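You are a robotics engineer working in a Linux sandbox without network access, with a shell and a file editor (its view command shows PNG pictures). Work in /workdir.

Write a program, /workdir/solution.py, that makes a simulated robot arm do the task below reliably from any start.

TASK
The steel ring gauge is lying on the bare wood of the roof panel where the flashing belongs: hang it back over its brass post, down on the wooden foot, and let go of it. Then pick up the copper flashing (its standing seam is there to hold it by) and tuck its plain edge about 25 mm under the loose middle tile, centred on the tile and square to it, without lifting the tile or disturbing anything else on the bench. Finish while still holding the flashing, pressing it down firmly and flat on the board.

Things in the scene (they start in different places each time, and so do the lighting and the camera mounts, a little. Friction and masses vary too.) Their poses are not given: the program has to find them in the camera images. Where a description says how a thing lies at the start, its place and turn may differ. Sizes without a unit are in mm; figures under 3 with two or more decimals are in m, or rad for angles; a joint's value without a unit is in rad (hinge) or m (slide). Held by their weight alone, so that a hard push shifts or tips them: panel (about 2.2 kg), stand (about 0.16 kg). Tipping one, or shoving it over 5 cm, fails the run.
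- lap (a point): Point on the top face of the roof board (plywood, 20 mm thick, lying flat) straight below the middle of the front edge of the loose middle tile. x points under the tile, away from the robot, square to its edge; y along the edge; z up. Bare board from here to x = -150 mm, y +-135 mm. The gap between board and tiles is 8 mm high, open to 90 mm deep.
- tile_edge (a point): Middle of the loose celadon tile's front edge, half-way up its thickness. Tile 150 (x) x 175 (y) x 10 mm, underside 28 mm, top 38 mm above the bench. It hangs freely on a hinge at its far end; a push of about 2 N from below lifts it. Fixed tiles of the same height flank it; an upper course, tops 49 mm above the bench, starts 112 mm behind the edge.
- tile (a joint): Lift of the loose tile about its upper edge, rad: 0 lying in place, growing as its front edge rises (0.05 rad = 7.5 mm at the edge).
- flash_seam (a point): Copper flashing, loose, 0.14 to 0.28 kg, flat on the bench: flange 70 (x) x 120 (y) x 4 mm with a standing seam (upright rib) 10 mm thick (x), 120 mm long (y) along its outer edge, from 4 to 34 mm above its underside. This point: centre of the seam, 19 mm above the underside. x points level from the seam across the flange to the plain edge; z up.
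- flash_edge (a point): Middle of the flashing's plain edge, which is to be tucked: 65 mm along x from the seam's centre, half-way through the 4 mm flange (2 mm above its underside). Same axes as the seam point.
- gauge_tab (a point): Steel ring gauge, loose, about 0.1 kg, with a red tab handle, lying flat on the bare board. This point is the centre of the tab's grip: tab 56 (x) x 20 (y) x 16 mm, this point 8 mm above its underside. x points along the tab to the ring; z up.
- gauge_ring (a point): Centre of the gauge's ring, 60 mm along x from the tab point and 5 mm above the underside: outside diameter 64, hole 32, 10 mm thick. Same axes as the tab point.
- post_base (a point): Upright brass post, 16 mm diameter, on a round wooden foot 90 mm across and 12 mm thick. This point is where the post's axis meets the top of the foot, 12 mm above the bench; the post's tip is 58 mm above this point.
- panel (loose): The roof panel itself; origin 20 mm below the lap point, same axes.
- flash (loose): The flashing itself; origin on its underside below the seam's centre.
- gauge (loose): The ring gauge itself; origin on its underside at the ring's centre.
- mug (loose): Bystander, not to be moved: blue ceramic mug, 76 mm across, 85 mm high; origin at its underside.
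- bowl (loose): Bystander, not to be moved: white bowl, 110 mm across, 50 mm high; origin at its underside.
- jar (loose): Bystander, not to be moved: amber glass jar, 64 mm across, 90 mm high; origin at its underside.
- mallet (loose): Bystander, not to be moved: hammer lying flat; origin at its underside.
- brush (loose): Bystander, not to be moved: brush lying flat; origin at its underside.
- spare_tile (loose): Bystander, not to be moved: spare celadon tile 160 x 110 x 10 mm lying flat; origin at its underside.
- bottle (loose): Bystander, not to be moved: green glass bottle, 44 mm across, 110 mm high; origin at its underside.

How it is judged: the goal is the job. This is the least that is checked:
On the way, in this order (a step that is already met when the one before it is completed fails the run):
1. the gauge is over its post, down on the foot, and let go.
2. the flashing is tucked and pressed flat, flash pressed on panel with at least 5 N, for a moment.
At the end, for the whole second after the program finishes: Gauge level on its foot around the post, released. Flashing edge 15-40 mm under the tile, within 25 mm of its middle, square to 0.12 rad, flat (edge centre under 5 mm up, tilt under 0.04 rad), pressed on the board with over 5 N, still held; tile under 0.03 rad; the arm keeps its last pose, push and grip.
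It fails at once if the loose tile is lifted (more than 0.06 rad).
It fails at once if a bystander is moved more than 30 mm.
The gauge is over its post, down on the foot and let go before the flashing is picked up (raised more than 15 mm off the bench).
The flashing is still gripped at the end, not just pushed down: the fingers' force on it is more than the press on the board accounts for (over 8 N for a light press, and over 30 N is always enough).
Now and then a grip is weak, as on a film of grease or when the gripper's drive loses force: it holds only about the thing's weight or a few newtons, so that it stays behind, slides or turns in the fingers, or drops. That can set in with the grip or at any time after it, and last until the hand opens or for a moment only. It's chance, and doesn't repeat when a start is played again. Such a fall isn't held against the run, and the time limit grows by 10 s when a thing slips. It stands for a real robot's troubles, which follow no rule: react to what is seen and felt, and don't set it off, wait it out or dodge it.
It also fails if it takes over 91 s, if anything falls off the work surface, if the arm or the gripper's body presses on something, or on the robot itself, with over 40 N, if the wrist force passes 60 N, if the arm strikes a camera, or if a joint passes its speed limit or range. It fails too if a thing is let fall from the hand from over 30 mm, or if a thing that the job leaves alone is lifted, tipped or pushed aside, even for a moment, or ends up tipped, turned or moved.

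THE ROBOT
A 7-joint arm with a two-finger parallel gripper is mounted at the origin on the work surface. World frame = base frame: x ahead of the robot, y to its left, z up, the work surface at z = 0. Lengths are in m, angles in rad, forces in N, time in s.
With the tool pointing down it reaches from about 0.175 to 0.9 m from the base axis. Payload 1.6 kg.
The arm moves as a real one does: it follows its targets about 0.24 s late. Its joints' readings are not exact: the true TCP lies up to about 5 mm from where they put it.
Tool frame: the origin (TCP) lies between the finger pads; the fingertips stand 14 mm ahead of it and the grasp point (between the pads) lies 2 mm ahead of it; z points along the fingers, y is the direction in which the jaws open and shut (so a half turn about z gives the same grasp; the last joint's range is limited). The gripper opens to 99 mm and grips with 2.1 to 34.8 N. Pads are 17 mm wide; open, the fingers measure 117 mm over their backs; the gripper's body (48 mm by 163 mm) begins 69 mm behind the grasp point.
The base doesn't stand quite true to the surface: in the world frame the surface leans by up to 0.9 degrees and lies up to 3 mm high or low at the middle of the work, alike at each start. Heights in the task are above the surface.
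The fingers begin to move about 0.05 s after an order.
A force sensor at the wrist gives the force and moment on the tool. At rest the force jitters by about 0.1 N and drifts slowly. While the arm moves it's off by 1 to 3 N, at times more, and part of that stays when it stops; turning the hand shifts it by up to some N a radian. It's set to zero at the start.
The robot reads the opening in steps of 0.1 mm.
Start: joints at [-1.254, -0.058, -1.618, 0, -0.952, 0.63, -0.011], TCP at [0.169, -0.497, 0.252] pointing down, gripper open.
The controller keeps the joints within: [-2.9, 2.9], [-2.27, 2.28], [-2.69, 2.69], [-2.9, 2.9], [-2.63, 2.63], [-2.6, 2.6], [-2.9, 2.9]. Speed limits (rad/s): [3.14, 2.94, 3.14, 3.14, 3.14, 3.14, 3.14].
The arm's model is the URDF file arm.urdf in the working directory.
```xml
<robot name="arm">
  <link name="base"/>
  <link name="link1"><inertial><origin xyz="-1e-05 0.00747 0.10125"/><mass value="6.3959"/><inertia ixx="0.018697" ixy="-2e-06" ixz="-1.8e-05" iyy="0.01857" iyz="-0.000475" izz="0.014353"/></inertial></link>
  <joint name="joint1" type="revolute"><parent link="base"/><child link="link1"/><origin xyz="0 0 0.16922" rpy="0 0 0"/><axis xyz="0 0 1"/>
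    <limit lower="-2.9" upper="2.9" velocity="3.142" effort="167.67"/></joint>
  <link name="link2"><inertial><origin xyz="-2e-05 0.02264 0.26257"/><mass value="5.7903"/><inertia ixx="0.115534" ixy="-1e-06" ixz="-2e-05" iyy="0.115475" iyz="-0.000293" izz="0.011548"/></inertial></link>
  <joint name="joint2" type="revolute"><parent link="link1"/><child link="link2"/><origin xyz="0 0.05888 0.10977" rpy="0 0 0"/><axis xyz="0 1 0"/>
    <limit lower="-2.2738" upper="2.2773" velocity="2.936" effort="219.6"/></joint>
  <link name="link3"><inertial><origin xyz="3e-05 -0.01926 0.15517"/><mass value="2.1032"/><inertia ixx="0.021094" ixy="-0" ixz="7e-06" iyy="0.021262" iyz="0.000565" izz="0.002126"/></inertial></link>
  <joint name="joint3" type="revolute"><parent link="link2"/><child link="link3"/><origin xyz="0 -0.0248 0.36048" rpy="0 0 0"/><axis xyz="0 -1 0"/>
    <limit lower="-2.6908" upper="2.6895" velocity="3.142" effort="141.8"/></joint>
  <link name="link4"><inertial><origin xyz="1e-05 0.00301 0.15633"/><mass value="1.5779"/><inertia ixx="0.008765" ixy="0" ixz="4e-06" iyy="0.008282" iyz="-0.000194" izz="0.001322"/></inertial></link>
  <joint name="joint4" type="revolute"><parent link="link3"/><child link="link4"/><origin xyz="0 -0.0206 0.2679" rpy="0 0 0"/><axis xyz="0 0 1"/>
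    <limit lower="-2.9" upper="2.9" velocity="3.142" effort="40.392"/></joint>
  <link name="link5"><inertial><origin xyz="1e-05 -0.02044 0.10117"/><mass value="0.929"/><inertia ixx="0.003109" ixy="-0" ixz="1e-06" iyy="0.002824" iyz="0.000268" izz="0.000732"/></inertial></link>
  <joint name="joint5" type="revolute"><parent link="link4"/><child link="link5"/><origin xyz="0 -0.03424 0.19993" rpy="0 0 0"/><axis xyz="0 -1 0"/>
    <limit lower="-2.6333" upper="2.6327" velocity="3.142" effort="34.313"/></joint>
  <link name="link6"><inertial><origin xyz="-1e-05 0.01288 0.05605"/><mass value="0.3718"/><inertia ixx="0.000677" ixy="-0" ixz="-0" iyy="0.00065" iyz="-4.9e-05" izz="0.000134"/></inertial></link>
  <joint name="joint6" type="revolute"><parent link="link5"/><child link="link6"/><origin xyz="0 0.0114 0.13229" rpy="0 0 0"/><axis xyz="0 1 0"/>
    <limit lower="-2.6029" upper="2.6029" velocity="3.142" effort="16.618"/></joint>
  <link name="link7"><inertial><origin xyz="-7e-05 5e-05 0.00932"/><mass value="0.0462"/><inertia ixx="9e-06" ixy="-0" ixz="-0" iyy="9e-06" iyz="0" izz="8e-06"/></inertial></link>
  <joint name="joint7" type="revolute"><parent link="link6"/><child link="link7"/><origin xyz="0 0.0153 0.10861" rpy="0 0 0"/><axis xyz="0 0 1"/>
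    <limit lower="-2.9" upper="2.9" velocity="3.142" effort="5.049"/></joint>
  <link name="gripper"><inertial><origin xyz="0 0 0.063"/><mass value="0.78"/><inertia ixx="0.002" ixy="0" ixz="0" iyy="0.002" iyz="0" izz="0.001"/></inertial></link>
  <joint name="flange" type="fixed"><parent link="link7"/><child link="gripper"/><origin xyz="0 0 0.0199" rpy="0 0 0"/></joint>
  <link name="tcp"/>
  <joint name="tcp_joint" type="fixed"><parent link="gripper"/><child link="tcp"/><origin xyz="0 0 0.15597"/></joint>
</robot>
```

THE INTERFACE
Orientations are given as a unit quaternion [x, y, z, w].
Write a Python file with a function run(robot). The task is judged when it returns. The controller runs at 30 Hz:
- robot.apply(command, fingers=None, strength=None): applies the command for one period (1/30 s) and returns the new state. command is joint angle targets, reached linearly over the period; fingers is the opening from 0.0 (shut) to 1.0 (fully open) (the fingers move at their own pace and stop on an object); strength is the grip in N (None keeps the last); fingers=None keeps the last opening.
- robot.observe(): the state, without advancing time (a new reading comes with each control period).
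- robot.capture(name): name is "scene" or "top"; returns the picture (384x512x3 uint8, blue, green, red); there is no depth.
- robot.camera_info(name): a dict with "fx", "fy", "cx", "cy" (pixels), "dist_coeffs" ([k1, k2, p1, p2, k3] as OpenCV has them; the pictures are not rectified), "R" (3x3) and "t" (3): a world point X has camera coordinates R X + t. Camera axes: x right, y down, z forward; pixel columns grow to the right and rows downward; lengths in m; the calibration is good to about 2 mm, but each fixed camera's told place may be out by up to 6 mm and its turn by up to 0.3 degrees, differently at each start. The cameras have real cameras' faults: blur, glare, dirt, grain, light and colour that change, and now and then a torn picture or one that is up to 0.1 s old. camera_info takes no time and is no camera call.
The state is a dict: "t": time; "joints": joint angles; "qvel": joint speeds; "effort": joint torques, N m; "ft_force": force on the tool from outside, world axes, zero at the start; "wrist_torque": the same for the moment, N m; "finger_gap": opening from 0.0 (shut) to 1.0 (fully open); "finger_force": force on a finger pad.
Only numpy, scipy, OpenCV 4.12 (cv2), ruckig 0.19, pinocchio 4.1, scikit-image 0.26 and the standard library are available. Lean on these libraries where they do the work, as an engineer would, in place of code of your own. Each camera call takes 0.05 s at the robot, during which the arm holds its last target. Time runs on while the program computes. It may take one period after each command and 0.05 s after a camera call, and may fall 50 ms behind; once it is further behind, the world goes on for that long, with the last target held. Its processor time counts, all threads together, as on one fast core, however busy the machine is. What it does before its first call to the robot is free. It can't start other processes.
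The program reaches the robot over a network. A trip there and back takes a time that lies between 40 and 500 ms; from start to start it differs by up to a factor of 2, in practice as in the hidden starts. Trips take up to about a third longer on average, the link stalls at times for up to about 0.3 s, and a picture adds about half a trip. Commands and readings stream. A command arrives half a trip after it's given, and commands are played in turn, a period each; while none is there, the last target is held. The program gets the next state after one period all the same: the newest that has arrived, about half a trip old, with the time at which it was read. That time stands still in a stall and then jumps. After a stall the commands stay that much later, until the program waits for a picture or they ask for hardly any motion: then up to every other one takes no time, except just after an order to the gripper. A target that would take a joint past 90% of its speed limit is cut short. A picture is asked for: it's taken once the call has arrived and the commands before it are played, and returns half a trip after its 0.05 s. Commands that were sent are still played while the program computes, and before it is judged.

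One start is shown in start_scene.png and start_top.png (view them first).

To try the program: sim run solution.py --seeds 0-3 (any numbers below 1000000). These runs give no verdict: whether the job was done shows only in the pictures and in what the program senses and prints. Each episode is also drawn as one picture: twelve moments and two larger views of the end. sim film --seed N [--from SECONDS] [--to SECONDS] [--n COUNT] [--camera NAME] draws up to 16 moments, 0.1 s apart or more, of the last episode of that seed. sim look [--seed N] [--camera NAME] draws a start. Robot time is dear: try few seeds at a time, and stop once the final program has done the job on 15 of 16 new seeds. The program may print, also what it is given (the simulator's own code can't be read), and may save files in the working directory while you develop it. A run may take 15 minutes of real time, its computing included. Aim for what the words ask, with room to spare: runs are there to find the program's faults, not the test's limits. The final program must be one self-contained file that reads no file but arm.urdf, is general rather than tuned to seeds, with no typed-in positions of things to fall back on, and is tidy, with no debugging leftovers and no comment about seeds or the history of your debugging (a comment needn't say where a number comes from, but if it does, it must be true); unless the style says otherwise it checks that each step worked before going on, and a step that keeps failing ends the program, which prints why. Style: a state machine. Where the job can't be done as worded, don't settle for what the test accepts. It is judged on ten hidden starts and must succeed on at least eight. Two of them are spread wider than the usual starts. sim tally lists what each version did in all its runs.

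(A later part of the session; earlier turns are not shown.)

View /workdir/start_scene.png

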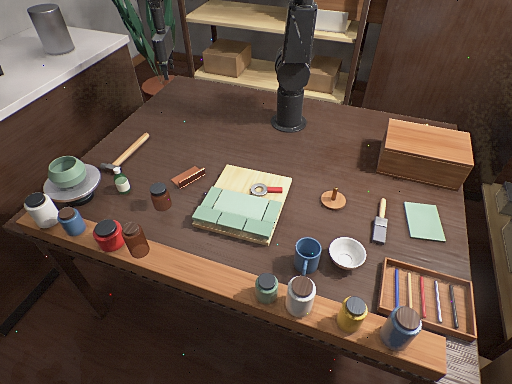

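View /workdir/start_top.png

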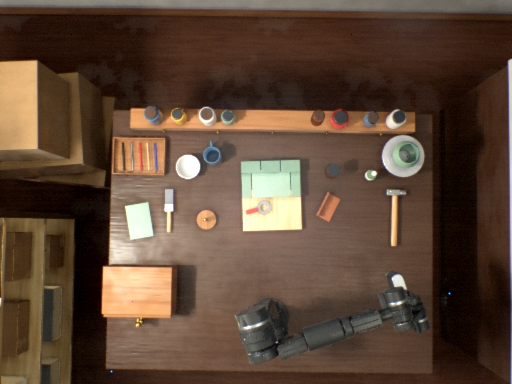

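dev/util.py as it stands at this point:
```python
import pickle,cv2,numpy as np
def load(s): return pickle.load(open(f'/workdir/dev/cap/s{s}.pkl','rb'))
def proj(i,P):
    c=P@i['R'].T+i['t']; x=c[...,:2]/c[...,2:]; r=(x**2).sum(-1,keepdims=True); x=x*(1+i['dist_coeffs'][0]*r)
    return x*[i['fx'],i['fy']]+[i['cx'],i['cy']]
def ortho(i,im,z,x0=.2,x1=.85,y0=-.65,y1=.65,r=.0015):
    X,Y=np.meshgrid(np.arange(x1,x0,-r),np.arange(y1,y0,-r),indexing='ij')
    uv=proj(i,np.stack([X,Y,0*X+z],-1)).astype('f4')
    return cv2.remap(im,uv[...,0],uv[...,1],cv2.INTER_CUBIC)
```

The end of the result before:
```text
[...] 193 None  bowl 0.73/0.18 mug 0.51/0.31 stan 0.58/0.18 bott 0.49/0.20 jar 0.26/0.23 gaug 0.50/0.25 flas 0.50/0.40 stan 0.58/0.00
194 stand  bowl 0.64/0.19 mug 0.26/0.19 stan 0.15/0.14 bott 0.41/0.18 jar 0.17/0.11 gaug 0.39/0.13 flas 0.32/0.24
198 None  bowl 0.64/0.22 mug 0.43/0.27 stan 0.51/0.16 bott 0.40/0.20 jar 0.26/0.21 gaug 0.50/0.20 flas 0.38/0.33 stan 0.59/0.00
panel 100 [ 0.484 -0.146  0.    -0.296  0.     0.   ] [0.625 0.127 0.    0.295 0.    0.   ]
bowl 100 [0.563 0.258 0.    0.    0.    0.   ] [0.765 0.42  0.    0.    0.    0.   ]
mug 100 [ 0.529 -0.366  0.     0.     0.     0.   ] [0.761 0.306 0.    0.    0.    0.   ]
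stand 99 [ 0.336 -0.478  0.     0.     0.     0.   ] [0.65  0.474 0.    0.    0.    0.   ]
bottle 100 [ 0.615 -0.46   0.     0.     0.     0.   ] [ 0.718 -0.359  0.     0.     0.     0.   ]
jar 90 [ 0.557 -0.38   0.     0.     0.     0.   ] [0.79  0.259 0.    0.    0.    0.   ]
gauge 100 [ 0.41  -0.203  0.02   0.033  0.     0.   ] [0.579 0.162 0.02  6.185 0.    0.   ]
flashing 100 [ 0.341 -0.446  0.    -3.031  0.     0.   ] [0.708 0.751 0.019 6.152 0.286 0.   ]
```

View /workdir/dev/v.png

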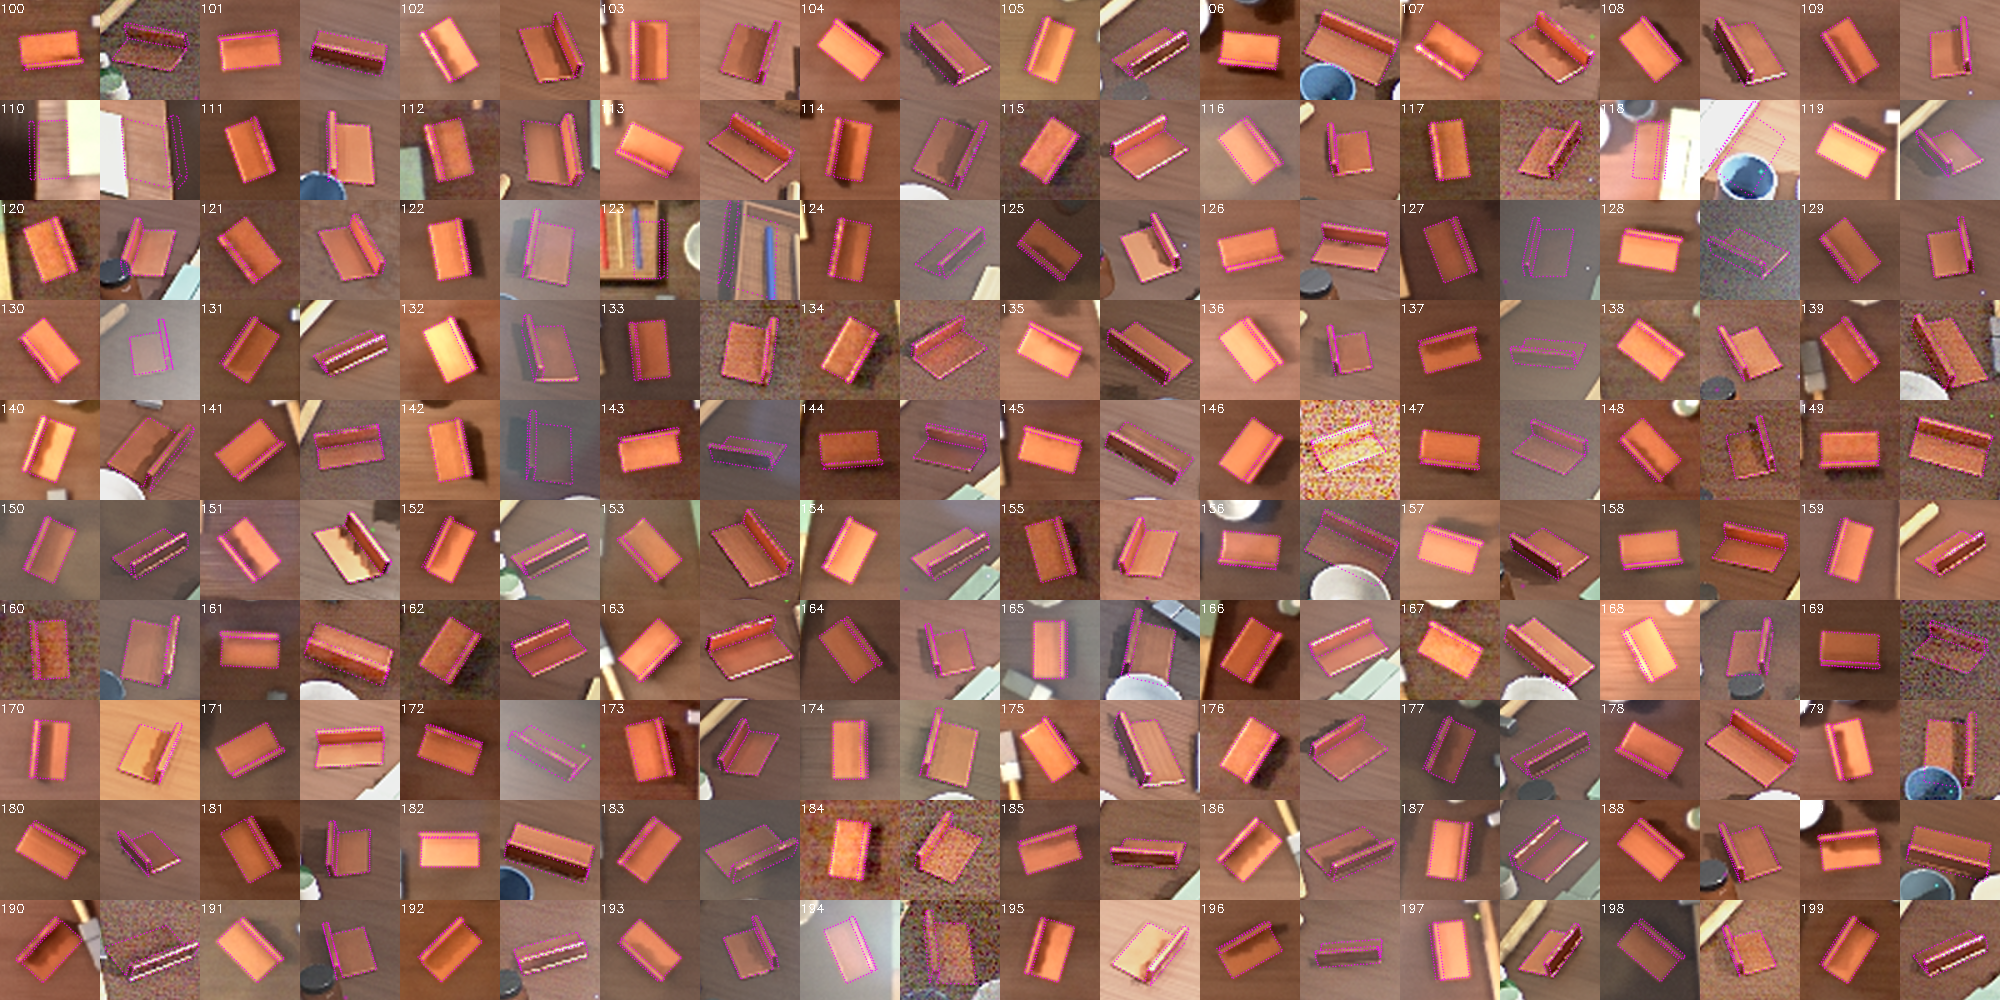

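```bash
cd /workdir/dev; python3 -c "
from util import *
T=[np.hstack([ortho(d['info'][n],d[n][0],.0,.25,.85,-.6,.6,r=.0025) for n in ('top','scene')]) for d in map(load,(110,118,123,194,127,128))]
cv2.imwrite('v.png',np.vstack([np.hstack(T[i:i+2]) for i in (0,2,4)]))"
```

View /workdir/dev/v.png

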